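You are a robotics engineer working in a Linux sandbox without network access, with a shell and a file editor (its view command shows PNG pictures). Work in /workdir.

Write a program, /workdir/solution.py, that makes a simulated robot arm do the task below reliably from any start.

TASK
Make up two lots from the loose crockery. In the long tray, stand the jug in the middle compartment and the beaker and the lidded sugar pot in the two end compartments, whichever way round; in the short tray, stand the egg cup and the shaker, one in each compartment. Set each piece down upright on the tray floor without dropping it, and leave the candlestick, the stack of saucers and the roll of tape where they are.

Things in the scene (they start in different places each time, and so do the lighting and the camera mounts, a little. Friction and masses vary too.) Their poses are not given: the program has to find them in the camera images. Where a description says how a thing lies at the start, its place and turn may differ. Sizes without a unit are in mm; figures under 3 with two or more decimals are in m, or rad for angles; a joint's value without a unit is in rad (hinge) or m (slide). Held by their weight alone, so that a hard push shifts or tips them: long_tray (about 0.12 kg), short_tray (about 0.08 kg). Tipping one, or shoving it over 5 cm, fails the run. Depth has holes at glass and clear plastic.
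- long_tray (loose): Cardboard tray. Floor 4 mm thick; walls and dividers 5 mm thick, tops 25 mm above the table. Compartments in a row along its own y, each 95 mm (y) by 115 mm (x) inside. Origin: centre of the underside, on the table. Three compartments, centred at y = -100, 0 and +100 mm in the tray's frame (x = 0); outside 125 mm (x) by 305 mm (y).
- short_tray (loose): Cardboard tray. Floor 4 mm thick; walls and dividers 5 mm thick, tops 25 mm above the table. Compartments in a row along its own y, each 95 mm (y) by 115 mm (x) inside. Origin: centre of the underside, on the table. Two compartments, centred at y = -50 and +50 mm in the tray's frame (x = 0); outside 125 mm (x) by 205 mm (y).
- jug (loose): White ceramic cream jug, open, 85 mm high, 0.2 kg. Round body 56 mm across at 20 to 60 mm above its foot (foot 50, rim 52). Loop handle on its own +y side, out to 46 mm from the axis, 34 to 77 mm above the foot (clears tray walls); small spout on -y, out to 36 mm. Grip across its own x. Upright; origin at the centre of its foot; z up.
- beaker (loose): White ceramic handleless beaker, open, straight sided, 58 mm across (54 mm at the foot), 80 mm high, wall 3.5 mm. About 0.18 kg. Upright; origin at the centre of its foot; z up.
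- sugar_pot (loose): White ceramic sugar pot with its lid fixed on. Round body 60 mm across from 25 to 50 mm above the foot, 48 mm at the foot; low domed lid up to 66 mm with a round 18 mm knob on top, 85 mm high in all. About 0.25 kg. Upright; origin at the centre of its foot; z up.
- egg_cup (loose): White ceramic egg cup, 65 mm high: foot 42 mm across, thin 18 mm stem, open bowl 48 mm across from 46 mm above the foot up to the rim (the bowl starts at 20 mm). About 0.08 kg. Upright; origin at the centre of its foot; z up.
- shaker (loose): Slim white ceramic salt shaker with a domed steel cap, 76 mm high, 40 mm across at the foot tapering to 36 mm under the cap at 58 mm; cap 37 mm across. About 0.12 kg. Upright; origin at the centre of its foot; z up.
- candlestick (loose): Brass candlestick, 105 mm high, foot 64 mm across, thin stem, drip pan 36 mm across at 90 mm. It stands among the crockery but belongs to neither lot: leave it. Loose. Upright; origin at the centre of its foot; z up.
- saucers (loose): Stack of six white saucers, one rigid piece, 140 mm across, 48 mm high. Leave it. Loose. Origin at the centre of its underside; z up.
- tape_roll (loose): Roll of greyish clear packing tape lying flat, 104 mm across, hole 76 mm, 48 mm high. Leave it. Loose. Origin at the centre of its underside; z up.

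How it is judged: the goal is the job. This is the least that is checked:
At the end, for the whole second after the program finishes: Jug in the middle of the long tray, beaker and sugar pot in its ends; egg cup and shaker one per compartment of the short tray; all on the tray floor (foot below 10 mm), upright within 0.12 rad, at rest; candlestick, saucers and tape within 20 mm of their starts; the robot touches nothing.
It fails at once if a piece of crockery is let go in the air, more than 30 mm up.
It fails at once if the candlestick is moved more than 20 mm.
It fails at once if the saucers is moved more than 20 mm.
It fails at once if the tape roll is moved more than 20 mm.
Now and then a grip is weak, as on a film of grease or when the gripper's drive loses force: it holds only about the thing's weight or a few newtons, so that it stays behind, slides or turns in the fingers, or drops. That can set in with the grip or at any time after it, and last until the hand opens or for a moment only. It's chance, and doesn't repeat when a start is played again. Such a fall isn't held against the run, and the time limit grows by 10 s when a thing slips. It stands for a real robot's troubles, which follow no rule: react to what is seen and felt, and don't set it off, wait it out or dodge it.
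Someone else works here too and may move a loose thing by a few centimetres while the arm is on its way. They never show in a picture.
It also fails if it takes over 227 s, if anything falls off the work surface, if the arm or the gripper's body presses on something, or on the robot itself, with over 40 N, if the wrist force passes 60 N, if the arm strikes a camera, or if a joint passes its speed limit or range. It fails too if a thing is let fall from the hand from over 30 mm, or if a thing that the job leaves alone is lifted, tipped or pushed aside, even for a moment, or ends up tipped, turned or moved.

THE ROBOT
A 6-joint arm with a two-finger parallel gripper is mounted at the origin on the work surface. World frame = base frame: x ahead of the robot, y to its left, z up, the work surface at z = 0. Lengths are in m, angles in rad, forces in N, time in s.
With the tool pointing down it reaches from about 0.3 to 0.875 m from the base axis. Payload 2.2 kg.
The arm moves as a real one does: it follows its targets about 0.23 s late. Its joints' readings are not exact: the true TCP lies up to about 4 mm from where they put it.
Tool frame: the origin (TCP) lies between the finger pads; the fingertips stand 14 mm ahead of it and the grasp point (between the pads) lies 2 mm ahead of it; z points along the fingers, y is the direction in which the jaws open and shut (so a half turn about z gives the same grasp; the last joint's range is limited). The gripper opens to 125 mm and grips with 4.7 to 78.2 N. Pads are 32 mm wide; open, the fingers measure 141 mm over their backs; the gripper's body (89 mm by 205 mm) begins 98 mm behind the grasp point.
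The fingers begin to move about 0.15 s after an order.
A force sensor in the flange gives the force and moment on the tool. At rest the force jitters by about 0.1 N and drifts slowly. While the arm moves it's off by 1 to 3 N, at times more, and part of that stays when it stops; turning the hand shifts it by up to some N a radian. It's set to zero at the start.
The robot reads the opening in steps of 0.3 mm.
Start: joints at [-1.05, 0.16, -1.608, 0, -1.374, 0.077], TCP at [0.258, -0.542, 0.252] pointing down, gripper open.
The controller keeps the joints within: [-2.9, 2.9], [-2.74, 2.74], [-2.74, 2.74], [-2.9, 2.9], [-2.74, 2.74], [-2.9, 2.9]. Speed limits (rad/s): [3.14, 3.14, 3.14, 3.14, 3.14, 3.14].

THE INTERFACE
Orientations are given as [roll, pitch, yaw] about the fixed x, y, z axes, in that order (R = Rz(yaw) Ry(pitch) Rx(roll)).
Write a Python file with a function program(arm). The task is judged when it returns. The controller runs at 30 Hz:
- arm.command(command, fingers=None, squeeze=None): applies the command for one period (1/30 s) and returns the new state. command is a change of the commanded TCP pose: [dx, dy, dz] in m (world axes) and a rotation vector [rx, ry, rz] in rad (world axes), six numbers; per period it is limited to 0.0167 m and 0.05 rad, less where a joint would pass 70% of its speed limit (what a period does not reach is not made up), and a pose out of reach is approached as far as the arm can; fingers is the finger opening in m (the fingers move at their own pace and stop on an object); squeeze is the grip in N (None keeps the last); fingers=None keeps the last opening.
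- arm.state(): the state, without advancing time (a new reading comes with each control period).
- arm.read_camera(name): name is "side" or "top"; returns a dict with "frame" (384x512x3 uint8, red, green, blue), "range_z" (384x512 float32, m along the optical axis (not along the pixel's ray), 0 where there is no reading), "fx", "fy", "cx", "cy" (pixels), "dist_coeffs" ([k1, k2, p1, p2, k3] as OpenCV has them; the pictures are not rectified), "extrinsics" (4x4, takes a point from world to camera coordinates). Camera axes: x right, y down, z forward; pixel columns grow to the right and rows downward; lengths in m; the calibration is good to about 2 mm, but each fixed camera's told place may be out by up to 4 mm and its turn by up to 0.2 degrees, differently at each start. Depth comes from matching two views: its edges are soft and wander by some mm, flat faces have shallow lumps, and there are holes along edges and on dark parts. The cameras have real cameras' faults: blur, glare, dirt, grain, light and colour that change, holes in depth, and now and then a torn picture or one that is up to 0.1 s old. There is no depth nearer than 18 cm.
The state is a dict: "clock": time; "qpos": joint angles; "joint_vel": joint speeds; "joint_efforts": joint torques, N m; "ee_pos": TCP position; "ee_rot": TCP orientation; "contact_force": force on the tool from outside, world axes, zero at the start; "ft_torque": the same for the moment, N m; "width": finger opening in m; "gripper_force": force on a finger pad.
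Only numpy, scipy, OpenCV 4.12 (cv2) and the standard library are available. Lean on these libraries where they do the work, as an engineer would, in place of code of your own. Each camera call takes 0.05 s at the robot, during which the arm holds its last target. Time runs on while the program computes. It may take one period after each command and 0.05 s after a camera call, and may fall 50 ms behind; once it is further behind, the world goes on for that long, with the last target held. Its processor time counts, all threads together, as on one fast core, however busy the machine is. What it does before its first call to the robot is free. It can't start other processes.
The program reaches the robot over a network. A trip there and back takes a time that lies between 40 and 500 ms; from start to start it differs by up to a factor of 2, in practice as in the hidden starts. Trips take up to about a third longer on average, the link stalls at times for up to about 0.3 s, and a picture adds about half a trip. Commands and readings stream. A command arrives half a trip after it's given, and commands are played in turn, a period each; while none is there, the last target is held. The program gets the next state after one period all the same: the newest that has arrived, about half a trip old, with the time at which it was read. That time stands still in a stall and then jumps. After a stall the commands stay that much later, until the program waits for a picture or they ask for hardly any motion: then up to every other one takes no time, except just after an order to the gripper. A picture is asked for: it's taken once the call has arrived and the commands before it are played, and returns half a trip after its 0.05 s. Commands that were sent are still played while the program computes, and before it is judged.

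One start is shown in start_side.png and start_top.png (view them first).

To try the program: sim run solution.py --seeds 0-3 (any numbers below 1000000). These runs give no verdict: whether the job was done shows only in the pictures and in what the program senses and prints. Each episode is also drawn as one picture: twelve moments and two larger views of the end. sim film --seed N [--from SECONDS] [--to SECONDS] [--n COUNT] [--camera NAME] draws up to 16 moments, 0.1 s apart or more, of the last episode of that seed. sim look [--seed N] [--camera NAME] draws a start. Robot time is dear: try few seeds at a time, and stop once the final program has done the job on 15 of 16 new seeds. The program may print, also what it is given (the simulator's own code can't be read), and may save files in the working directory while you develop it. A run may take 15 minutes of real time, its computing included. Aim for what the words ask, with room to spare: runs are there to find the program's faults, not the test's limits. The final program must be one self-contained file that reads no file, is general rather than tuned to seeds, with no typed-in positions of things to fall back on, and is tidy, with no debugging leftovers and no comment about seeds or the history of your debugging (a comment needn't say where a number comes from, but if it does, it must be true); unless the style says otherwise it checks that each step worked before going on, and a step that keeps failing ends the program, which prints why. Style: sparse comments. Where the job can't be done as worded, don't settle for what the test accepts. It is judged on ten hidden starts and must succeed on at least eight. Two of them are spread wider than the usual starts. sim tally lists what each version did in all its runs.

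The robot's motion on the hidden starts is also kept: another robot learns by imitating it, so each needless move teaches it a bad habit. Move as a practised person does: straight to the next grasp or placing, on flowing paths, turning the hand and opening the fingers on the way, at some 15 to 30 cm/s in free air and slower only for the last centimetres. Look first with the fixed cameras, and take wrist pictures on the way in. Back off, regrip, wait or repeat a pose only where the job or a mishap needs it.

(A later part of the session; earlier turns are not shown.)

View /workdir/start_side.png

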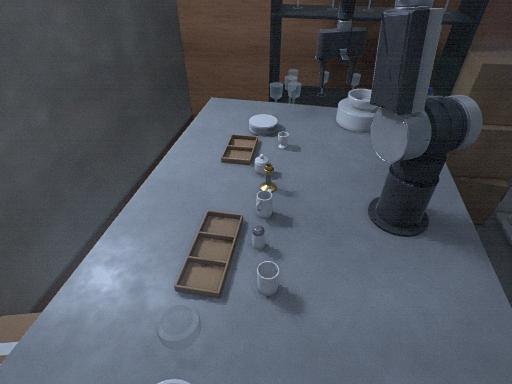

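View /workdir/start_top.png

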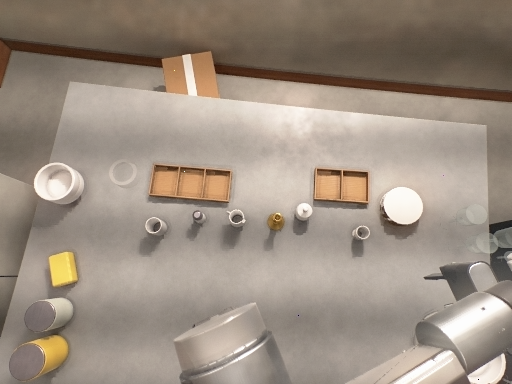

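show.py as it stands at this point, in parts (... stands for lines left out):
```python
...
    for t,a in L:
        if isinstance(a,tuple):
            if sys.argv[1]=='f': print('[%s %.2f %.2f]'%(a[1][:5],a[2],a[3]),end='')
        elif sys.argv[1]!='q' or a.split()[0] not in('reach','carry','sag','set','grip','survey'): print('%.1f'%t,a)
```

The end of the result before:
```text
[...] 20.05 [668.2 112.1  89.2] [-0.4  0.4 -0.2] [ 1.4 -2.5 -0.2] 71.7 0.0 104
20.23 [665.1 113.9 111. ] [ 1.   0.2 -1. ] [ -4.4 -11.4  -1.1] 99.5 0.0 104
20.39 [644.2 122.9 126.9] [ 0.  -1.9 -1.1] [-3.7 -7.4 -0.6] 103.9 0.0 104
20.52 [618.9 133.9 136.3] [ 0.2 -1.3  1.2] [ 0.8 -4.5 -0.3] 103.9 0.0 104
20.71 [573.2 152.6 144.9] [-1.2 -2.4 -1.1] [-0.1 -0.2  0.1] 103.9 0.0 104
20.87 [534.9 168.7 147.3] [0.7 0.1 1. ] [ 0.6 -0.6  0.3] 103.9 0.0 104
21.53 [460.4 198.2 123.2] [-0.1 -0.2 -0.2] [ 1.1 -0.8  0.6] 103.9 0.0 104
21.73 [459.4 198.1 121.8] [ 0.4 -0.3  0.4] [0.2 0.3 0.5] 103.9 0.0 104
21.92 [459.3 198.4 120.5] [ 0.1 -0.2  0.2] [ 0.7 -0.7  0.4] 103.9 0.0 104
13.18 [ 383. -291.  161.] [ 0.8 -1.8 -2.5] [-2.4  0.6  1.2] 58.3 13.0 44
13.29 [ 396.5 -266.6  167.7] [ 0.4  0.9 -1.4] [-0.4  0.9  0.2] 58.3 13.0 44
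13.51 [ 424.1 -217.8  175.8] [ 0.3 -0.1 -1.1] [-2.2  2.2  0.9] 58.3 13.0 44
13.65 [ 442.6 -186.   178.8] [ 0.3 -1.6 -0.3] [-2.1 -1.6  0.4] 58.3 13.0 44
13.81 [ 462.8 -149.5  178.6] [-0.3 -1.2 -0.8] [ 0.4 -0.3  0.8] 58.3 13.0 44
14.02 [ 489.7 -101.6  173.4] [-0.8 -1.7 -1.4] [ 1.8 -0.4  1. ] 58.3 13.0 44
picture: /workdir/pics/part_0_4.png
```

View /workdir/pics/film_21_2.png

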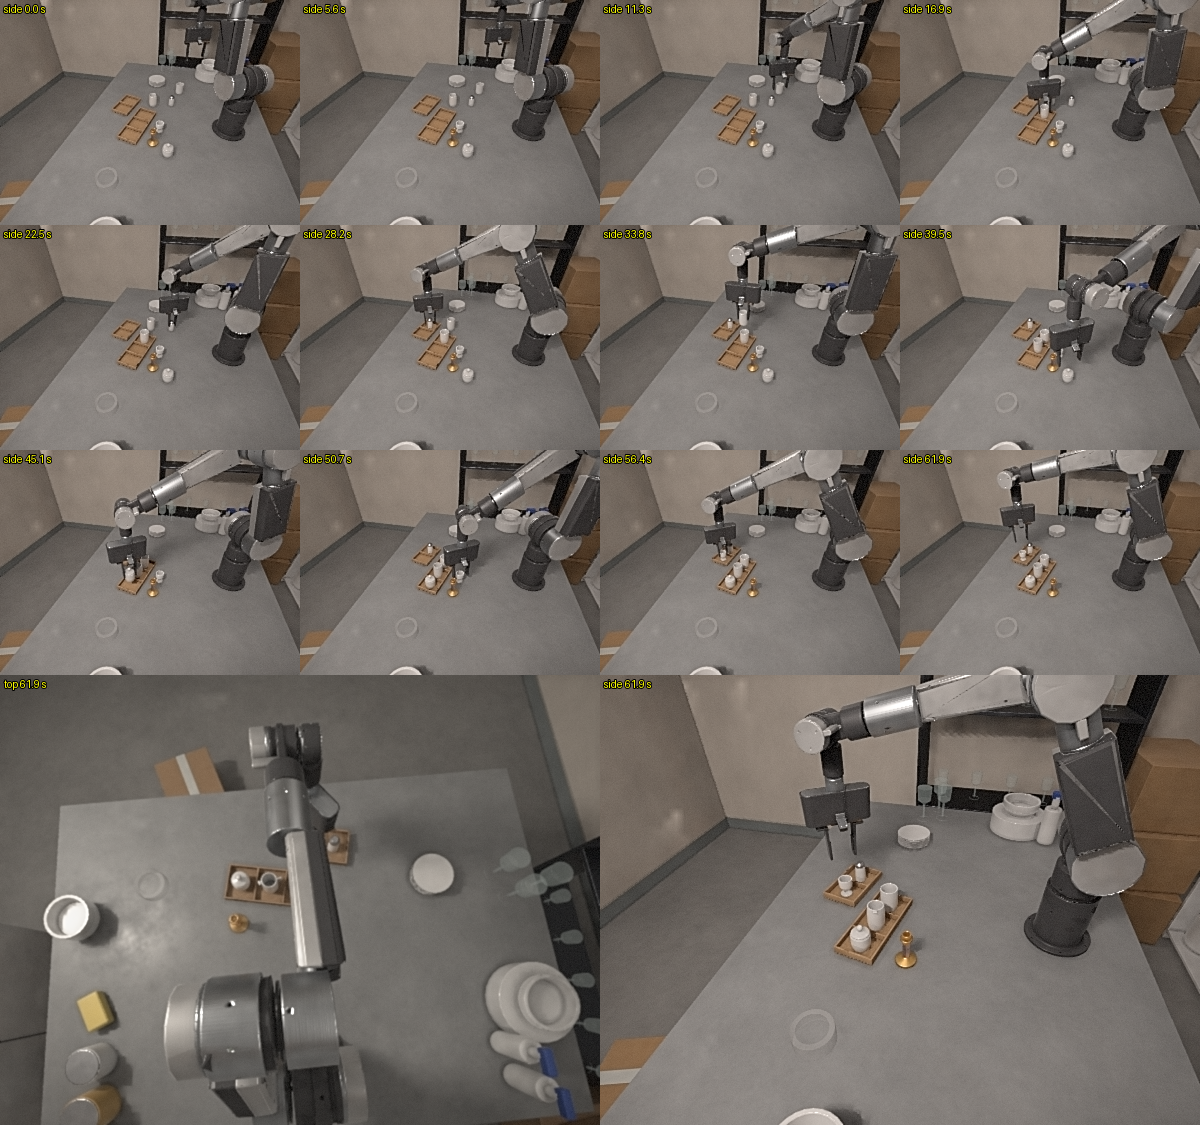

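View /workdir/pics/part_0_4.png

```bash
cd /workdir; python3 tr.py 2 22 27.3 6; python3 show.py a 3 | head -2; python3 - <<'E'
from u import *
st,pics,L=pickle.load(open('data/r2.pkl','rb'))
c=[p[1] for p in pics if 14<p[2]['clock']<15.5][0]
cv2.imwrite('a.png',up(np.hstack([c['frame'][60:260,150:350,::-1],zim(c)[60:260,150:350]]),4))
E
```

View /workdir/a.png

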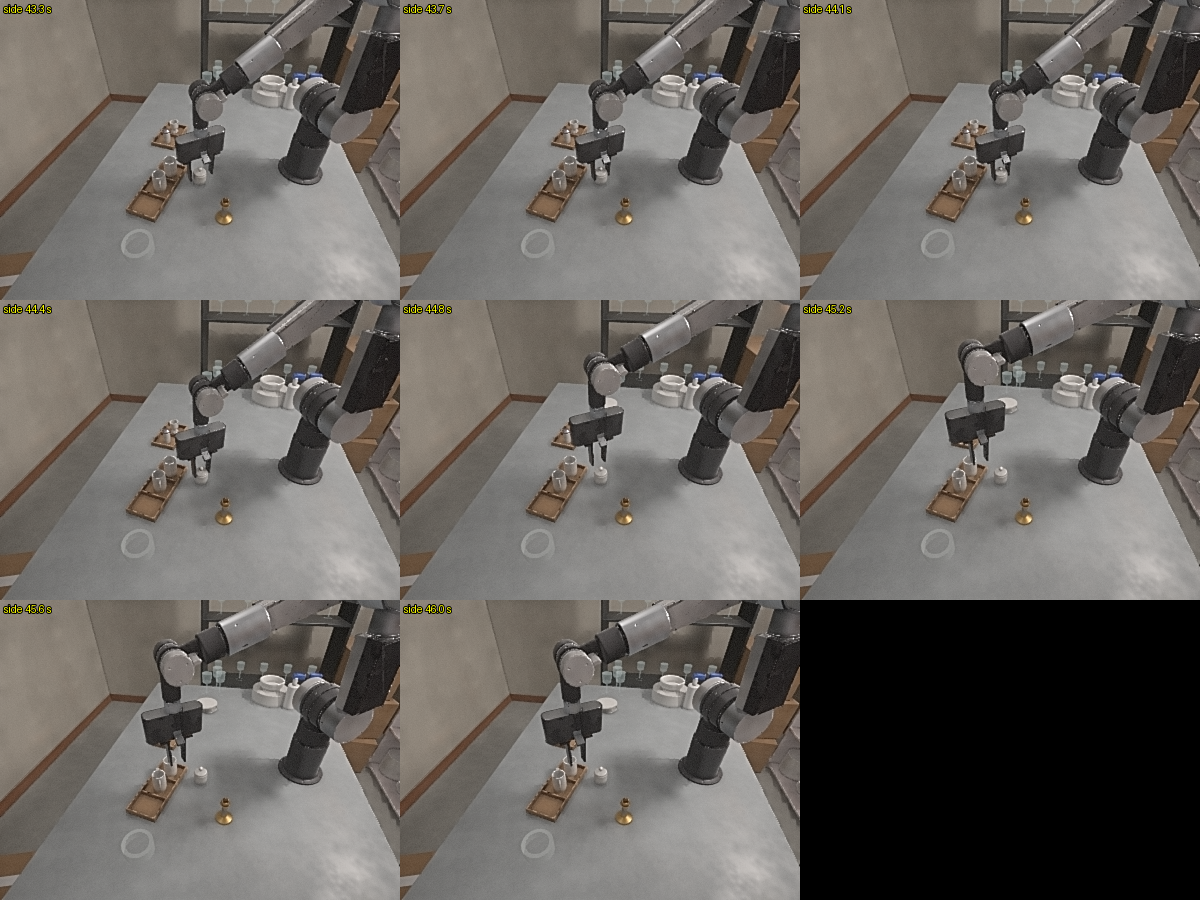

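```text
22.06 [ 385.  -185.7   52.5] [ 0.1 -0.4  0.9] [4.3 2.6 0.8] 36.4 13.0 24
22.31 [ 385.  -185.7   52.5] [ 0.1 -0.   2.7] [9.  3.5 0.3] 36.4 13.0 24
22.51 [ 385.  -185.7   52.5] [-0.2 -0.1  4. ] [11.4  3.1 -0. ] 36.4 13.0 24
22.70 [ 384.8 -185.7   52.6] [ 1.5 -1.  -0.6] [ -8.  -16.4   0.6] 36.4 13.0 24
22.85 [ 381.3 -184.4   59.8] [-1.1  0.  -3.3] [ 1.8  4.9 -0.4] 36.4 13.0 24
23.07 [ 385.5 -185.7   94.2] [-1.8  0.2 -2.3] [-4.4 11.4 -0.1] 36.4 13.0 24
23.31 [ 415.5 -182.8  135. ] [-0.4 -0.5  0.2] [-1.9  6.1  0.2] 36.4 13.0 24
23.47 [ 450.4 -178.   152.2] [-0.5 -0.3  0.1] [0.3 3.8 0.1] 36.4 13.0 24
23.67 [ 500.7 -170.8  163.6] [ 0.2 -0.1 -0.3] [-0.4  1.4  1. ] 36.4 13.0 24
23.89 [ 559.7 -162.5  166.1] [-0.2  0.2 -0.5] [-0.2  0.3 -0.5] 36.4 13.0 24
24.76 [ 687.4 -143.   105.7] [-0.3 -0.1 -1.2] [ 0.7 -2.2 -0.6] 36.4 13.0 24
24.97 [ 688.7 -142.5  105.1] [-0.3  0.  -0.8] [0.6 0.3 0.3] 36.4 13.0 24
25.06 [ 688.8 -142.4  104.8] [-0.3 -0.4 -0.9] [-0.9 -0.6  1.3] 36.4 13.0 24
25.35 [ 689.6 -142.4  103.4] [-1.  -0.6 -1.1] [0.7 1.8 0.1] 36.4 13.0 24
25.57 [ 690.5 -142.6   95.3] [-0.  -0.7  0.7] [-1.1 -1.6 -0.7] 36.4 13.0 24
25.74 [ 688.8 -142.3   79.7] [ 0.1 -0.2  0.4] [-0.7  3.5 -0.1] 36.4 13.0 24
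25.96 [ 688.7 -142.3   64. ] [-0.  -0.6 -0.6] [ 0.2  0.  -0.2] 36.4 13.0 24
26.15 [ 688.8 -142.4   57.3] [-0.3 -0.2 -1.2] [-0.4  1.7  0.6] 36.4 13.0 24
26.36 [ 689.6 -142.7   56.3] [-0.3 -0.3  1.3] [-2.4  3.   1.1] 36.7 7.5 24
26.57 [ 689.5 -142.6   55.5] [ 0.5 -0.4  1.1] [  3.7 -12.4   1.4] 36.7 7.4 24
26.73 [ 689.3 -142.6   55.3] [ 0.3 -0.6  1.4] [  3.5 -14.8   0.5] 36.7 7.4 24
26.98 [ 689.2 -142.6   55.1] [-0.1 -0.6  1.6] [  3.5 -13.9   0.6] 36.7 13.0 24
27.17 [ 689.2 -142.6   55.1] [ 0.2 -0.6  2.8] [  5.6 -13.1   0.4] 36.7 13.0 24
== seed 3
0.0 survey 0.85 3.44 {'saucers': [0.553, 0.519], 'long_tray': [0.507, -0.156], 'short_tray': [0.678, 0.162], 'sugar_pot': [0.46, 0.199], 'jug': [0.332, 0.349], 'beaker': [0.335, -0.313], 'egg_cup': [0.447, -0.387], 'shaker': [0.409, 0.135], 'candlestick': [0.376, -0.071], 'tape_roll': [0.55, -0.496]}
```

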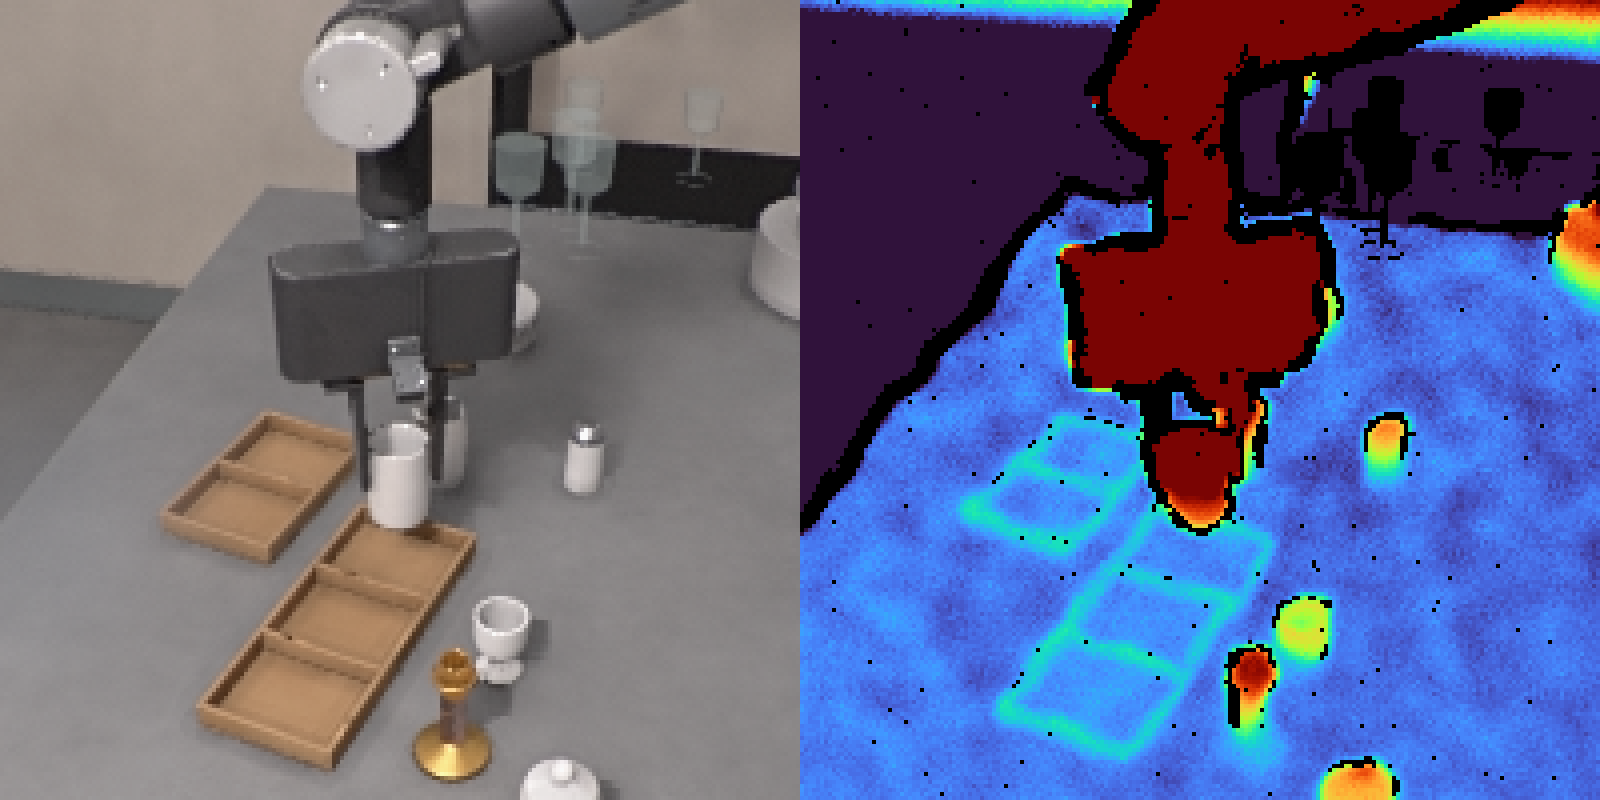

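```bash
cd /workdir; python3 - <<'E'
s=open('solution.py').read()
def sub(a,b,new):
    global s
    i=s.index(a); j=s.index(b,i) if b else len(s)
    s=s[:i]+new+s[j:]
s=s.replace("from itertools import permutations\n","from collections import Counter\nfrom dataclasses import dataclass, field, replace\nfrom itertools import permutations\n")
sub("class Thing:","def without",'''@dataclass
class Thing:
    """A thing's pose. A fallen piece leans about its middle, its top towards the heading."""
    name: str
    xy: np.ndarray
    yaw: float = 0.0
    z: float = 0.0
    lean: float = 0.0
    heading: float = 0.0
    drawings: dict = field(default_factory=dict, init=False)

    def to_world(self, points):
        middle = np.float32([0, 0, HEIGHT.get(self.name, 0) / 2])
        rot = Rotation.from_euler("zyz", [self.yaw, self.lean, self.heading]).as_matrix()
        return (np.float32(points) - middle) @ np.float32(rot.T) + (middle + np.float32([*self.xy, self.z]))

    def drawing(self, camera):
        if camera not in self.drawings:
            self.drawings[camera] = camera.draw(self.to_world(SURFACES[self.name]))
        return self.drawings[camera]

    def resting_on(self, level):
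        lowest = self.to_world(SURFACES[self.name][::7])[:, 2].min()
        return replace(self, z=self.z + level - float(lowest))

    def columns(self):
        """Upright cylinders (x, y, radius, top) that enclose the thing."""
        if self.name in SLOTS:
            return [(*self.slot(i), 0.082, TRAY_WALL) for i in range(len(SLOTS[self.name]))]
        radius, height = RADIUS[self.name], HEIGHT[self.name]
        if self.lean:
            return [(x, y, radius + 0.008, z + radius)
                    for x, y, z in self.to_world([(0, 0, k * height) for k in (0.2, 0.5, 0.8)])]
        top = self.z + height
        if self.name == "candlestick":
            return [(*self.xy, 0.019, top), (*self.xy, radius, 0.016)]
        found = [(*self.xy, radius, top)]
        if self.name == "jug":  # handle and spout are easily confused, so allow for a handle either side
            found += [(*(self.xy + turn(self.yaw) @ [0, y]), 0.011, top) for y in (-0.035, 0.035)]
        return found

    def slot(self, i):
        return self.xy + turn(self.yaw) @ [0, SLOTS[self.name][i]]

    def covers(self, xy, margin=0.0):
        half = 0.0625 + margin, 0.05 * len(SLOTS[self.name]) + margin
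        return bool(np.all(abs(turn(-self.yaw) @ (xy - self.xy)) < half))


''')
s=s.replace("guess.at(guess.xy + move[:2], guess.yaw + move[2])","replace(guess, xy=guess.xy + move[:2], yaw=guess.yaw + move[2])")
s=s.replace("fit.thing.at(yaw=","replace(fit.thing, yaw=").replace("t.at(t.xy + gap / 2)","replace(t, xy=t.xy + gap / 2)")
s=s.replace('''# ---------------------------------------------------------------- searching''','''def fit_fallen(name, xy, level, layers):
    """Fit a piece that may be standing, leaning or lying near xy, its lowest point at the given level."""
    def fit(thing, reach=0.0):
        return Fit(thing.resting_on(level), layers, reach)

    def refine(best):
        for step in np.radians([16, 8, 4]):
            for angle, size in (("heading", step), ("lean", step), ("yaw", 4 * step))[:2 + (name == "jug")]:
                tries = [replace(best.thing, **{angle: getattr(best.thing, angle) + d}) for d in (-size, size)]
                best = max(best, *map(fit, tries), key=lambda f: f.gain)
        return best

    standing = fit_turning(Fit(Thing(name, xy, z=level), layers, 0.024).thing, layers)
    if standing.match > 0.85:
        return standing
    coarse = [fit(Thing(name, xy, 0.0, 0.0, lean, heading), 0.016)
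              for lean in np.radians([28, 62, 90]) for heading in np.radians(np.arange(0, 360, 30))]
    fallen = max(map(refine, sorted(coarse, key=lambda f: -f.gain)[:4]), key=lambda f: f.gain)
    return fallen if fallen.thing.lean > 0.22 and fallen.gain > 1.05 * standing.gain else standing


# ---------------------------------------------------------------- searching''')
sub("class Scene:","# ---------------------------------------------------------------- moving",'''class Scene:
    """Where everything is, kept up to date from the fixed cameras."""

    def __init__(self, hand):
        self.hand, self.lost = hand, set()
        shots = {"top": [], "side": []}
        for good_match, good_margin in ((0.5, 1.0), (0.45, 0.5), (0.3, 0.0)):
            for name in ("top", "side", "top"):
                shots[name].append(hand.arm.read_camera(name))
            self.cameras = {n: Camera(s[0]) for n, s in shots.items()}
            self.things, match, margin = survey(*(View(self.cameras[n], s) for n, s in shots.items()))
            log("survey", match, margin, {n: t.xy.round(3).tolist() for n, t in self.things.items()})
            if match > good_match and margin >= good_margin:
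                return
        raise Stuck("the things on the table could not all be found")

    def view(self, name, count=1, held=None):
        shots = [self.hand.arm.read_camera(name) for _ in range(count)]
        camera = self.cameras[name]
        view = View(camera, shots)
        view.hide(camera.draw(self.hand.finger_points()))
        return view

    def others(self, name, held=None):
        return without(self.things, name, held, *self.lost)

    def level(self, xy):
        return TRAY_FLOOR * any(self.things[tray].covers(xy) for tray in SLOTS)

    def follow(self, name, views, held=None):
        """Check one thing against the views and follow it if it has moved; says what became of it."""
        thing = self.things[name]
        layers = [v.behind(self.others(name, held)) for v in views]
        got, possible, whole = gains(thing, layers, grid(0.003, 1), 800)
        match, visible = got.max() / max(possible[0], 1e-6), possible[0] / whole * len(views)
        log("  follow", name, match, visible)
        if visible < 0.25:
            return "hidden"
        result = "there" if match > 0.55 else "lost"
        if match < (0.8 if name in PIECES else 0.65):
            fit = Fit(Fit(thing, layers, 0.056).thing, layers, 0.008)
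            shifted = np.linalg.norm(fit.thing.xy - thing.xy) > 0.008 or abs(fit.thing.yaw - thing.yaw) > 0.07
            log("  REFIT", name, match, fit.match, fit.visible, (fit.thing.xy - thing.xy) * 1000, fit.thing.yaw - thing.yaw)
            if shifted and fit.match > max(0.65, match + 0.15) and fit.visible * len(views) > 0.35:
                self.things[name], result = fit_turning(fit.thing, layers).thing, "moved"
        (self.lost.add if result == "lost" else self.lost.discard)(name)
        return result

    def update(self, views, first, held=None):
        names = [n for n in self.things if n not in (first, held, "tape_roll")]
        return {n: self.follow(n, views, held) for n in (first, *names)}

    def look(self, focus, held=None):
        """Look from the side, and from above too if that leaves doubt about the thing in focus."""
        views = []
        for camera in ("side", "top"):
            views.append(self.view(camera))
            if held:
                views[-1].hide(self.hand.held().drawing(views[-1].camera))
            found = self.update(views, focus, held)
            if found[focus] == "there" or found[focus] == "moved" and focus != "jug":
                break
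        return views[0], found

    def search(self, views):
        """Look all over the table for the lost pieces, however they lie."""
        while missing := sorted(self.lost & set(PIECES)):
            layers = [v.behind(self.others(None)) for v in views]
            amount, xy = find_spot(layers, 0.022)
            log("SPOT", amount, xy)
            if amount < 0.25:
                return
            fit = max((fit_fallen(n, xy, self.level(xy), layers) for n in missing), key=lambda f: f.gain)
            log("FOUND", fit.thing.name, fit.match, fit.visible, fit.thing.xy, fit.thing.z, fit.thing.lean, fit.thing.heading, fit.thing.yaw)
            plain = fit.thing.lean == 0 and fit.match > 0.8 and fit.visible > 0.25
            if not plain and (fit.match < 0.55 or min(Fit(fit.thing, [one]).visible for one in layers[:1]) < 0.6):
                return
            self.things[fit.thing.name] = fit.thing
            self.lost.remove(fit.thing.name)

    def home_of(self, name):
        """The compartment that a piece stands in, if it is one meant for it."""
        piece = self.things[name]
        for tray, i in HOMES[name]:
            offset = turn(-self.things[tray].yaw) @ (piece.xy - self.things[tray].slot(i))
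            if not piece.lean and abs(offset[0]) < 0.045 and abs(offset[1]) < 0.035:
                return tray, i
        return None


''')
s=s.replace("min(Fit(fit.thing, [one]).visible for one in layers[:1])","Fit(fit.thing, layers[:1]).visible")
s=s.replace('''    def view(self, name, count=1, held=None):
        shots = [self.hand.arm.read_camera(name) for _ in range(count)]
        camera = self.cameras[name]
        view = View(camera, shots)
        view.hide(camera.draw(self.hand.finger_points()))
''','''    def view(self, name, count=1):
        view = View(self.cameras[name], [self.hand.arm.read_camera(name) for _ in range(count)])
        view.hide(view.camera.draw(self.hand.finger_points()))
''')
s=s.replace("shots, fingers=None, ceiling=0.135):","shots):")
sub("        hidden = cv2.dilate((self.z","    def behind",'''        self.open = 1 - cv2.dilate(np.uint8(self.z > 0.135), np.ones((5, 5), np.uint8))
        self.valid = np.where(count > 0, 1, near / len(shots) * 0.5)
        self.weight = self.valid * self.open

    def hide(self, drawing):
        self.weight[drawing[:2]] = 0

''')
sub("# ---------------------------------------------------------------- moving","# ---------------------------------------------------------------- choosing",'''# ---------------------------------------------------------------- moving

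# A pose is (x, y, z, yaw, tilt): the hand points down, then leans about the jaws' axis towards the yaw.
PERIOD = 1 / 30
SPEED, TURN_RATE, TILT_RATE, WRIST_RATE = 0.27, 1.2, 0.7, 1.8
WRIST_RANGE, INNER_REACH = 2.6, 0.33
UP = np.array([0, 0, 1, 0, 0])


def attitude(pose):
    return Rotation.from_euler("xyz", [np.pi, pose[4], pose[3]])


def azimuth(xy):
    return np.arctan2(xy[1], xy[0])


def timed(path, braking):
    """Resample a path to one pose a period, from rest to rest."""
    change = np.diff(path, axis=0)
    length = np.linalg.norm(change * [1, 1, 1, 0.05, 0.1], axis=1)
    keep = length > 1e-7
    if keep.sum() < 2:
        return path[-1:]
    path, change, length = path[np.r_[True, keep]], change[keep], length[keep]
    wrist = np.diff(azimuth(path.T)) - change[:, 3]
    limit = length / np.maximum.reduce([length / SPEED, abs(change[:, 3]) / TURN_RATE,
                                        abs(change[:, 4]) / TILT_RATE, abs(wrist) / WRIST_RATE])
    bend = np.linalg.norm(np.diff(change[:, :3] / length[:, None], axis=0), axis=1)
    bend /= (length[1:] + length[:-1]) / 2
    speed = np.r_[0, np.minimum.reduce([limit[1:], limit[:-1], np.maximum(bend, 1e-6) ** -0.5]), 0]
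    for i in range(len(length)):
        speed[i + 1] = min(speed[i + 1], np.sqrt(speed[i] ** 2 + 2 * 0.6 * length[i]))
    for i in reversed(range(len(length))):
        speed[i] = min(speed[i], np.sqrt(speed[i + 1] ** 2 + 2 * braking * length[i]))
    times = np.r_[0, np.cumsum(2 * length / (speed[1:] + speed[:-1]))]
    ticks = np.linspace(0, times[-1], int(times[-1] / PERIOD) + 2)[1:]
    return np.stack([np.interp(ticks, times, column) for column in path.T], 1)


def clearance(things, parts, margin):
    """A function giving the lowest safe TCP height at places; parts are (radius, depth below the TCP)."""
    obstacles = columns(things)

    def floor(xy):
        gap = np.linalg.norm(np.reshape(xy, (-1, 1, 2)) - obstacles[:, :2], axis=2) - obstacles[:, 2]
        return np.max([np.where(gap < radius + margin, obstacles[:, 3], 0).max(1) + depth + 0.022
                       for radius, depth in parts], axis=0)

    return floor


def arch(start, goal, floor, leave=0.0):
    """Straight up to at least the height leave, a low curve above floor(xy), and straight down to the goal."""
    t = np.linspace(0, 1, 120)
    hump, swing = 3 * t * (1 - t), np.sin(np.pi * t) ** 2
    first = start + UP * max(0, leave - start[2], floor(start[:2])[0] - start[2])
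    last = goal + UP * max(0, floor(goal[:2])[0] - goal[2])
    while True:
        curve = first + np.outer(t * t * (3 - 2 * t), last - first)
        radius = np.linalg.norm(curve[:, :2], axis=1)
        outward = np.max((min(INNER_REACH, radius[0], radius[-1]) - radius[1:-1]) / swing[1:-1], initial=0)
        curve[:, :2] *= (1 + outward * swing / radius)[:, None]
        rise = (floor(curve[:, :2]) - curve[:, 2])[1:-1] / hump[1:-1]
        if rise.max() < 0.1:
            break
        # Something tall stands near one end, so go straight for longer there.
        (first if np.argmax(rise) < len(rise) / 2 else last)[2] += 0.01
    curve[:, 2] += max(rise.max(), min(0.03, 0.15 * np.linalg.norm(goal[:2] - start[:2]))) * hump
    return np.vstack([np.linspace(start, first, 25), curve, np.linspace(last, goal, 25)])


class Hand:
    """The arm and gripper."""

    def __init__(self, arm):
        self.arm, self.state = arm, arm.state()
        self.pose = np.array([*self.state["ee_pos"], self.state["ee_rot"][2], 0.0])
        self.opening = self.state["width"]
        self.load, self.load_width, self.slid = None, 0.0, False

    def step(self, pose=None):
        pose = self.pose if pose is None else pose
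        spin = (attitude(pose) * attitude(self.pose).inv()).as_rotvec()
        self.state = self.arm.command([*(pose - self.pose)[:3], *spin], fingers=self.opening, squeeze=SQUEEZE)
        self.pose = np.array(pose)
        if self.load and (self.weak() or abs(self.state["width"] - self.load_width) > 0.002):
            self.slid = True

    def wait(self, seconds, until=None):
        for _ in range(round(seconds / PERIOD)):
            self.step()
            if until and until():
                return True
        return False

    def arrived(self):
        return np.linalg.norm(self.state["ee_pos"] - self.pose[:3]) < 0.003

    def settle(self):
        """Come to rest; if the arm could not keep up, carry on from where it really is."""
        if not self.wait(1.6, self.arrived):
            self.pose[:3] = self.state["ee_pos"]

    def force(self):
        return np.array(self.state["contact_force"])

    def follow(self, path, braking=0.6, opening=None, above=0.0, stop=None):
        """Run along a path, changing the opening once above a height; False if stop() cut it short."""
        rest, start = self.force(), self.pose
        for pose in timed(path, braking):
            if opening is not None and pose[2] >= above:
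                self.opening = opening
            self.step(pose)
            if stop and stop():
                return False
            # Turning the hand shifts the force sensor's zero.
            if np.linalg.norm(self.force() - rest) > 13 + 7 * abs(pose - start)[3:].sum():
                self.give_way()
                raise Mishap("the hand met something on its way")
        return True

    def straight(self, goal, **options):
        return self.follow(np.linspace(self.pose, goal, 40), **options)

    def to_height(self, z, **options):
        return self.straight(self.pose + UP * (z - self.pose[2]), **options)

    def give_way(self):
        """Bring the target back to where the arm was stopped."""
        goal = np.r_[self.state["ee_pos"], self.pose[3:]]
        for pose in np.linspace(self.pose, goal, int(np.linalg.norm(goal - self.pose) / 0.012) + 2)[1:]:
            self.step(pose)

    def finger_points(self):
        self.state = self.arm.state()
        one = FINGER_POINTS + [0, self.state["width"] / 2, 0]
        rot = Rotation.from_euler("xyz", self.state["ee_rot"]).as_matrix()
        return np.float32(np.vstack([one, one * [1, -1, 1]]) @ rot.T + self.state["ee_pos"])

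    def weak(self):
        return self.state["gripper_force"] < 0.6 * SQUEEZE

    def empty(self):
        return self.load is None or self.state["width"] < self.opening + 0.002

    def grip(self, piece):
        """Close on a piece, a second time if the first hold is weak."""
        wide, width = self.opening, GRIP_WIDTH[piece.name]
        for _ in range(2):
            self.opening, widths = width - 0.014, []

            def stopped():
                widths.append(self.state["width"])
                recent = widths[-8 if self.weak() else -3:]
                return widths[-1] < widths[0] - 0.002 and np.ptp(recent) < 0.0007

            self.wait(2.5, stopped)
            right_size = abs(widths[-1] - width) < 0.007
            log("grip", piece.name, widths[-1] * 1000, self.state["gripper_force"], self.force())
            if right_size and not self.weak():
                self.load = replace(piece, yaw=piece.yaw - self.pose[3])
                self.load_width, self.slid = widths[-1], False
                return
            self.release(wide, fully=True)
            if not right_size:
                break
        raise Mishap(f"no firm hold on the {piece.name}")

    def release(self, opening, fully=False):
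        enough = opening - 0.002 if fully else min(self.state["width"] + 0.005, opening - 0.002)
        self.opening, self.load = opening, None
        if not self.wait(2.5, lambda: self.state["width"] > enough):
            raise Stuck("the gripper does not open")

    def held(self, sag=0.0):
        """The piece held upright, where it should be now."""
        tcp = self.state["ee_pos"]
        return Thing(self.load.name, np.array(tcp[:2]), self.state["ee_rot"][2] + self.load.yaw,
                     tcp[2] - GRIP_Z[self.load.name] - sag)

    def set_down(self, z, doubt=0.0):
        """Lower the load until it bears; it should at TCP height z, or up to doubt higher."""
        hanging = self.force()[2]

        def bears(force=3.5):
            return self.force()[2] - hanging > force or self.empty()

        if self.to_height(min(z - 0.001 + doubt, self.pose[2]), braking=0.2, stop=lambda: bears(7)):
            self.wait(1.5, lambda: bears() or self.state["ee_pos"][2] < self.pose[2] + 0.0012)
            while not bears() and self.pose[2] > z - 0.005 - doubt / 4:
                self.step(self.pose - UP * PERIOD * (0.008 if doubt else 0.004))
            self.wait(0.5 * (not bears()), bears)
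        log("set", doubt, (self.pose[2] - z) * 1000, (self.state["ee_pos"][2] - z) * 1000, self.force()[2] - hanging)
        if self.empty() or self.force()[2] - hanging > 10:
            self.give_way()
        if self.empty():
            raise Mishap(f"the {self.load.name} slipped out of the hand")


''')
s=s.replace("abs(np.arctan2(xy[1], xy[0]) - yaws)","abs(azimuth(xy) - yaws)")
s=s.replace('''def choose_job(scene, todo, start):
    """The first piece and compartment of the shortest round that gives the fingers room."""
    things = scene.things
    taken = [scene.home_of(n) for n in PIECES if n not in todo]
''','''def choose_job(scene, todo, start):
    """The first piece and compartment of the shortest round that gives the fingers room."""
    things = scene.things
    taken = [scene.home_of(n) for n in PIECES if n not in todo]
''')
s=s.replace('''            cramp[name, gone] = 40 * max(0.02 - room, 0)
''','''            cramp[name, gone] = 40 * max(0.02 - room, 0)
''')
s=s.replace('''    def blocked(name, home, waiting):
        return any(np.linalg.norm(things[n].xy - spots[home]) < 0.065 for n in waiting if n != name)
''','''    def blocked(name, home):
        return any(distance(things[n].xy, spots[home]) < 0.066 + 0.03 * bool(things[n].lean)
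                   for n in todo if n != name)
''')
s=s.replace('''        tight = sum(cramped(n, order[:i]) for i, n in enumerate(order))
''','''        # Standing a fallen piece up takes space, so it is left until the table is emptier.
        penalty = sum(cramped(n, order[:i]) - i * bool(things[n].lean) for i, n in enumerate(order))
''')
s=s.replace('''            cost = tight + sum(map(distance, stops, stops[1:])) + 10 * blocked(order[0], layout[order[0]], todo)
            rounds.append((cost, order[0], layout[order[0]]))
    return min(rounds)[1:]
''','''            rounds.append((penalty + sum(map(distance, stops, stops[1:])), order[0], layout[order[0]]))
    for _, name, home in sorted(rounds):
        if things[name].lean or not blocked(name, home):
            return name, home
    raise Stuck("the compartments still needed are blocked")


def open_space(xy, yaw, obstacles):
    """How much space the hand has to spare when it swings over xy, leaning either way along the yaw."""
    along, across = abs((obstacles[:, :2] - xy) @ turn(yaw)).T
    tall = obstacles[:, 3] > 0.03
    gap = np.hypot(np.maximum(along - np.where(tall, 0.17, 0.05), 0),
                   np.maximum(across - np.where(tall, 0.105, 0.06), 0))
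    return np.min(gap - obstacles[:, 2])


def choose_space(near, obstacles):
    """The nearest place on the table with space to swing the hand sideways."""
    places = [r * turn(a)[:, 0] for r in np.arange(0.36, 0.63, 0.02) for a in np.arange(-0.8, 0.81, 0.04)]
    spare = np.array([open_space(xy, azimuth(xy) + np.pi / 2, obstacles) for xy in places])
    if spare.max() < 0.005:
        raise Stuck("there is no space to stand the fallen piece up")
    cost = np.linalg.norm(places - near, axis=1) + 30 * np.maximum(0.035 - spare, 0)
    return places[np.argmin(cost)]
''')
sub("class Worker:",None,'''class Worker:
    def __init__(self, arm):
        self.hand = Hand(arm)
        self.scene = Scene(self.hand)
        self.things = self.scene.things

    def go_open(self, goal, opening):
        """Move the empty hand, setting the opening on the way."""
        hand = self.hand
        parts = [(max(opening, hand.opening) / 2 + FINGER + 0.003, TIP)]
        if hand.pose[4] or goal[4]:
            parts.append((0.19, 0.0))
        floor = clearance(self.things.values(), parts, 0.04)
        goal = goal + UP * max(0, floor(goal[:2])[0] - goal[2])
        log("reach", goal, opening)
        hand.follow(arch(hand.pose, goal, floor), opening=opening,
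                    above=min(floor(hand.pose[:2])[0], goal[2]) - 0.002)

    def look_before_grasp(self, name):
        """True if the piece and its neighbours are still where they were."""
        found = self.scene.look(name)[1]
        near = [n for n in found if n == name or np.linalg.norm(self.things[n].xy - self.hand.pose[:2]) < 0.13]
        for n in near:
            if found[n] == "lost":
                raise Mishap(f"the {n} is not where it was")
        return not any(found[n] == "moved" for n in near)

    def pick(self, name):
        hand = self.hand
        for _ in range(4):
            piece = self.things[name]
            yaw, room = choose_grasp(piece, without(self.things, name), hand.pose[3])
            log("room", name, room)
            if room < 0.002:
                raise Stuck(f"there is no room for the fingers round the {name}")
            # A finger on the side camera's side has to stay above its line of sight.
            sight = self.scene.cameras["side"].pos - [*piece.xy, HEIGHT[name]]
            extra = 0.05 * np.sin(yaw - azimuth(sight)) ** 2 * sight[2] / np.hypot(*sight[:2])
            self.go_open(np.array([*piece.xy, piece.z + HEIGHT[name] + TIP + 0.02 + extra, yaw, 0]),
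                         GRIP_WIDTH[name] + 2 * np.clip(0.6 * room + 0.002, 0.007, 0.022))
            if self.look_before_grasp(name):
                hand.to_height(piece.z + GRIP_Z[name], braking=0.25)
                hand.wait(0.15)
                hand.grip(piece)
                return
        raise Mishap(f"the things round the {name} keep moving")

    def carry(self, name, home):
        """Bring the held piece over its compartment. Returns the room there for the fingers."""
        hand, piece = self.hand, self.things[name]
        xy, others = self.things[home[0]].slot(home[1]), without(self.things, name)
        yaw, room = best_yaw(replace(piece, z=TRAY_FLOOR), xy, yaw_options(xy, wrap(hand.pose[3], np.pi) + YAWS),
                             hand.pose[3], columns(others))
        floor = clearance(others, [(0.046 if name == "jug" else RADIUS[name], GRIP_Z[name]),
                                   (GRIP_WIDTH[name] / 2 + FINGER + 0.003, TIP)], 0.02)
        # The fingers rise past the piece's top before they move aside, in case it stays behind.
        leave = piece.z + HEIGHT[name] + TIP + 0.004
        goal = np.array([*xy, TRAY_WALL + 0.014 + GRIP_Z[name], yaw, 0])
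        log("carry", name, home, yaw, room, goal)

        def failing():
            return hand.empty() or hand.weak() and np.linalg.norm(hand.pose[:2] - piece.xy) < 0.001

        while not hand.follow(arch(hand.pose, goal, floor, leave), stop=failing):
            hand.settle()
            if hand.empty():
                raise Mishap(f"the {name} slipped out of the hand")
            self.count(name, f"the hold on the {name} went weak")
            z = piece.z + GRIP_Z[name]
            hand.set_down(z, doubt=min(hand.pose[2] - z, 0.02))
            hand.release(hand.load_width + 0.016, fully=True)
            hand.to_height(z, braking=0.25)
            hand.grip(piece)
        return room

    def sag(self, view):
        """How far the held piece is seen to hang below its place in the fingers."""
        weight = view.valid * (1 - cv2.dilate(np.uint8(view.z > 0.18), np.ones((5, 5), np.uint8)))
        view.weight = weight
        view.hide(view.camera.draw(self.hand.finger_points()))
        layers = [view.behind(self.scene.others(self.hand.load.name))]
        sags = np.arange(-0.008, 0.025, 0.008)
        results = [gains(self.hand.held(sag), layers, grid(0.003, 1), 500) for sag in sags]
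        best = np.argmax([got.max() for got, _, _ in results])
        got, possible, whole = results[best]
        log("sag", sags[best] * 1000, got.max() / possible[0], possible[0] / whole)
        return sags[best] if possible[0] > 0.25 * whole else 0.0

    def place(self, name, home):
        hand, tray = self.hand, home[0]
        for _ in range(4):
            room = self.carry(name, home)
            view, found = self.scene.look(tray, held=name)
            if hand.empty():
                raise Mishap(f"the {name} slipped out of the hand")
            if found[tray] in ("there", "hidden"):
                break
        else:
            raise Stuck(f"the {tray} cannot be pinned down")
        slid = hand.slid or self.sag(view) > 0.01
        hand.set_down(TRAY_FLOOR + GRIP_Z[name], doubt=0.024 * slid)
        self.things[name] = replace(hand.held(), z=TRAY_FLOOR)
        hand.release(max(hand.load_width, hand.state["width"]) + 2 * np.clip(0.6 * room, 0.005, 0.013))

    def turn_up(self, name):
        """Stand a fallen piece up in open space.

        A lying piece needs a quarter turn, from the hand leaning one way to the hand leaning the other.
        The arm can only do that sideways, so the piece may first have to be laid down in line.
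        """
        hand, piece, others = self.hand, self.things[name], without(self.things, name)
        obstacles, along = columns(others), GRIP_Z[name] - 0.004
        point = piece.to_world([0, 0, along])
        xy, lying = point[:2], piece.lean > np.radians(50)
        in_line = (lying and 0.34 < np.linalg.norm(xy) < 0.65 and abs(azimuth(xy)) < 0.85
                   and abs(np.cos(piece.heading - azimuth(xy))) < 0.4
                   and open_space(xy, piece.heading, obstacles) > 0)
        yaws = yaw_options(xy, np.array([wrap(piece.heading, np.pi)]))
        yaw = min(yaws, key=lambda a: abs(a - azimuth(xy)) + 0.3 * abs(a - hand.pose[3]))
        sign = np.sign(np.cos(yaw - piece.heading))
        tilt, lean = (np.pi / 4, 0.0) if in_line else (0.0, np.pi / 2 * lying)

        near_wall = any(self.things[tray].covers(xy, 0.05) for tray in SLOTS)
        lowest = (0.012 if name == "jug" else 0.006) + TIP * np.cos(tilt) + PAD_HALF * np.sin(tilt)
        z = max(point[2] + 0.004, lowest, (TRAY_WALL + 0.004 + TIP) * near_wall)
        room = finger_room(xy, np.array([yaw]), GRIP_WIDTH[name], obstacles, max(z - TIP, TRAY_WALL + 0.007))[0]
        if room < 0.002:
            raise Stuck(f"there is no room for the fingers round the fallen {name}")
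        grasp = np.array([*xy, z, yaw, sign * tilt])
        log("TURN", name, in_line, grasp, room)
        self.go_open(grasp + UP * 0.08, GRIP_WIDTH[name] + 2 * np.clip(0.6 * room + 0.002, 0.007, 0.022))
        if not self.look_before_grasp(name):
            raise Mishap(f"the fallen {name} has moved")
        hand.to_height(z, braking=0.1)
        hand.wait(0.2)
        hand.grip(piece)

        swing = lean - piece.lean
        if not in_line:
            xy = choose_space(xy, obstacles)
            yaw = min(azimuth(xy) + np.array([-1, 1]) * np.pi / 2, key=lambda a: abs(a - yaw))
        goal = np.array([*xy, 0.0, yaw, sign * (tilt + swing)])
        move = attitude(goal) * attitude(grasp).inv()
        offset = move.apply(piece.to_world([0, 0, HEIGHT[name] / 2]) - grasp[:3])
        after = Thing(name, xy + offset[:2], piece.yaw, 0.0, lean, yaw + np.pi * (sign < 0)).resting_on(0.0)
        if not lean:
            after = replace(after, yaw=after.yaw + after.heading, heading=0.0)
        z = after.z + HEIGHT[name] / 2 - offset[2]
        floor = clearance(others, [(0.07, 0.065)], 0.02)
        self.scene.lost.add(name)
        if not hand.follow(arch(hand.pose, goal + UP * (z + 0.02), floor), stop=hand.empty):
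            raise Mishap(f"the {name} slipped out of the hand")
        hand.settle()
        hand.set_down(z, doubt=0.012)
        hand.release(GRIP_WIDTH[name] + 0.04, fully=True)
        self.things[name] = after
        self.find_lost()

    def find_lost(self):
        """Find what has gone missing, taking the arm out of the cameras' way if need be."""
        hand, scene = self.hand, self.scene
        first = min(scene.lost)
        bearing = azimuth(hand.pose)
        asides = sorted({max(bearing - 0.75, -1.1), min(bearing + 0.75, 1.0)}, key=lambda a: a + (bearing - a < 0.5) * 3 * (a < bearing))
        stay = hand.pose[4] == 0 and not self.things[first].lean
        for aside in [None] * stay + asides:
            if aside is None:
                floor = clearance(self.things.values(), [(0.06, TIP)], 0.02)
                hand.to_height(max(hand.pose[2], floor(hand.pose[:2])[0], 0.15))
            else:
                self.go_open(np.array([*(0.5 * turn(aside)[:, 0]), 0.2, hand.pose[3] + aside - azimuth(hand.pose), 0]),
                             hand.opening)
            hand.settle()
            views = [scene.view("top", 1 if aside is None else 2), scene.view("side")]
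            for name in self.things:
                if name != "tape_roll" and not (name in PIECES and name in scene.lost):
                    scene.follow(name, views)
            scene.search(views)
            if not scene.lost:
                return
        raise Stuck(f"the {' and the '.join(sorted(scene.lost))} cannot be found")

    def count(self, name, reason):
        print(f"Mishap: {reason}")
        log("MISHAP", reason)
        self.mishaps[name] += 1
        if self.mishaps[name] > 5:
            raise Stuck(f"too many mishaps with the {name}; the last: {reason}")

    def recover(self, name):
        hand = self.hand
        hand.settle()
        if hand.empty():
            hand.load = None
            self.scene.lost.add(name)
            self.find_lost()
        elif hand.load.lean:
            raise Stuck(f"the way is blocked with the {name} in the hand")
        else:
            hand.to_height(max(hand.pose[2] + 0.02, 0.19))
            self.scene.look("candlestick", held=name)

    def all_done(self, last):
        """Draw back and check the result."""
        hand = self.hand
        hand.to_height(max(hand.pose[2], 0.16))
        self.scene.look(last)
        if self.scene.lost:
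            self.find_lost()
        return all(map(self.scene.home_of, PIECES))

    def run(self):
        name = home = PIECES[0]
        self.mishaps = Counter()
        while True:
            todo = [n for n in PIECES if not self.scene.home_of(n)]
            try:
                if self.hand.load:
                    self.place(name, home)
                elif todo:
                    name, home = choose_job(self.scene, todo, self.hand.pose[:2])
                    if self.things[name].lean:
                        self.turn_up(name)
                    else:
                        self.pick(name)
                elif self.all_done(name):
                    return
            except Mishap as mishap:
                self.count(name, mishap)
                self.recover(name)


def program(arm):
    try:
        Worker(arm).run()
        print("Done: all five pieces stand in their compartments.")
    except (Stuck, Mishap) as reason:
        print("Stopped:", reason)
''')
open('solution.py','w').write(s)
E
sed -i "s/'grip','survey'/'grip','survey','room'/" show.py; ./go.sh 8-11; python3 show.py q 8 9 10 11;  python3 show.py a 8 9 10 11 | grep -e sag -e set -e surv -e room | cut -c1-44 | paste - - - -
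```

```text
seed 8: ran (48.82 s, 0.92 s of it while the program computed)
  peaks (forces smoothed over 0.04 s; joint_speed as a share of its limit): {'wrist_N': 7.47, 'joint_speed': 0.5}; upsets: ['jug was moved 16 mm at 3.7 s']
    Done: all five pieces stand in their compartments.
seed 9: ran (57.22 s, 1.16 s of it while the program computed)
  peaks (forces smoothed over 0.04 s; joint_speed as a share of its limit): {'wrist_N': 18.48, 'joint_speed': 0.26}; upsets: ['jug was moved 22 mm at 22.0 s']
    Mishap: the beaker slipped out of the hand
    Done: all five pieces stand in their compartments.
seed 10: ran (53.03 s, 0.92 s of it while the program computed)
  peaks (forces smoothed over 0.04 s; joint_speed as a share of its limit): {'wrist_N': 8.36, 'joint_speed': 0.36}
    Done: all five pieces stand in their compartments.
seed 11: ran (56.71 s, 0.92 s of it while the program computed)
  peaks (forces smoothed over 0.04 s; joint_speed as a share of its limit): {'wrist_N': 7.25, 'joint_speed': 0.35}
    Done: all five pieces stand in their compartments.
seed 8 drawn, picture: /workdir/pics/film_25_8.png
seed 9 drawn, picture: /workdir/pics/film_25_9.png
seed 10 drawn, picture: /workdir/pics/film_25_10.png
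seed 11 drawn, picture: /workdir/pics/film_25_11.png
4 run
== seed 8
13.9   REFIT jug 0.79 0.95 0.77 [-9. 16.] 0.00
== seed 9
4.7   REFIT beaker 0.79 0.80 0.88 [3. 1.] 0.00
8.5 MISHAP the beaker slipped out of the hand
10.7   REFIT egg_cup 0.76 0.79 0.52 [2. 0.] 0.00
10.7 SPOT 1.19 [ 0.374 -0.28 ]
10.7 FOUND beaker 0.80 0.48 [ 0.377 -0.287] 0.00 0.00 0.00 0.00
12.8   REFIT beaker 0.77 0.78 0.86 [ 0. -1.] 0.00
21.2   REFIT egg_cup 0.76 0.76 0.85 [0. 5.] 0.00
25.9   REFIT jug 0.26 0.84 0.94 [-19. -12.] 0.00
25.9   REFIT beaker 0.69 0.91 0.23 [6. 9.] 0.00
34.1   REFIT beaker 0.78 0.98 0.34 [7. 3.] 0.00
38.5   REFIT egg_cup 0.77 0.79 0.69 [1. 0.] 0.00
43.2   REFIT egg_cup 0.73 0.72 0.76 [3. 0.] 0.00
47.4   REFIT egg_cup 0.79 0.80 0.72 [ 3. -1.] 0.00
== seed 10
== seed 11
0.0 survey 0.84 6.40 {'saucers': [0.61, -0.4	0.0 room jug 0.04	9.7 sag 0.00 1.06 0.57	10.9 set 0.00 -1.00 0.75 3.99
11.6 room sugar_pot 0.04	17.9 sag -8.00 0.97 0.67	19.0 set 0.00 -1.00 0.84 5.71	19.6 room beaker 0.04
27.7 sag -8.00 1.03 0.45	28.9 set 0.00 -1.00 0.93 3.71	29.4 room egg_cup 0.04	36.3 sag -8.00 1.15 0.14
37.6 set 0.00 -1.00 0.70 3.83	38.1 room shaker 0.04	44.2 sag -8.00 1.08 0.10	45.4 set 0.00 -1.00 0.70 4.00
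0.0 survey 0.73 2.48 {'saucers': [0.564, -0.	0.0 room beaker 0.04	10.7 room beaker 0.04	17.0 sag -8.00 1.02 0.47
18.2 set 0.00 -1.00 4.50 16.64	18.9 room egg_cup 0.04	25.9 sag -8.00 0.88 0.56	27.2 set 0.00 -1.00 0.70 3.68
27.8 room shaker 0.04	34.1 sag -8.00 1.08 0.41	35.4 set 0.00 -1.00 0.65 3.79	36.0 room sugar_pot 0.04
43.2 sag -8.00 1.08 0.45	44.5 set 0.00 -1.00 0.83 4.10	45.0 room jug 0.04	52.2 sag -8.00 1.03 0.29
53.5 set 0.00 -1.00 0.79 3.75	0.0 survey 0.75 3.56 {'saucers': [0.559, -0.	0.0 room sugar_pot 0.04	10.4 sag -8.00 0.91 0.69
11.7 set 0.00 -1.00 1.02 3.93	12.3 room egg_cup 0.04	20.3 sag 0.00 1.05 0.48	21.6 set 0.00 -1.00 0.80 3.94
22.3 room shaker 0.04	29.1 sag -8.00 1.01 0.33	30.5 set 0.00 -1.00 1.52 7.28	31.1 room jug 0.04
39.3 sag -8.00 0.18 0.06	40.6 set 0.00 -1.00 0.85 5.17	41.2 room beaker 0.04	48.0 sag -8.00 1.02 0.06
49.3 set 0.00 -1.00 1.01 4.09	0.0 survey 0.88 2.80 {'saucers': [0.508, 0.5	0.0 room jug 0.04	11.5 sag -8.00 0.93 0.57
12.9 set 0.00 -1.00 0.93 5.57	13.6 room egg_cup 0.04	21.4 sag -8.00 1.09 0.41	22.9 set 0.00 -1.00 0.64 3.82
23.7 room beaker 0.04	30.7 sag -8.00 0.98 0.63	32.0 set 0.00 -1.00 0.81 5.64	32.8 room shaker 0.04
40.2 sag -8.00 1.10 0.25	41.6 set 0.00 -1.00 0.83 4.39	42.3 room sugar_pot 0.04	51.1 sag -8.00 0.96 0.70
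52.5 set 0.00 -1.00 1.07 3.66
```

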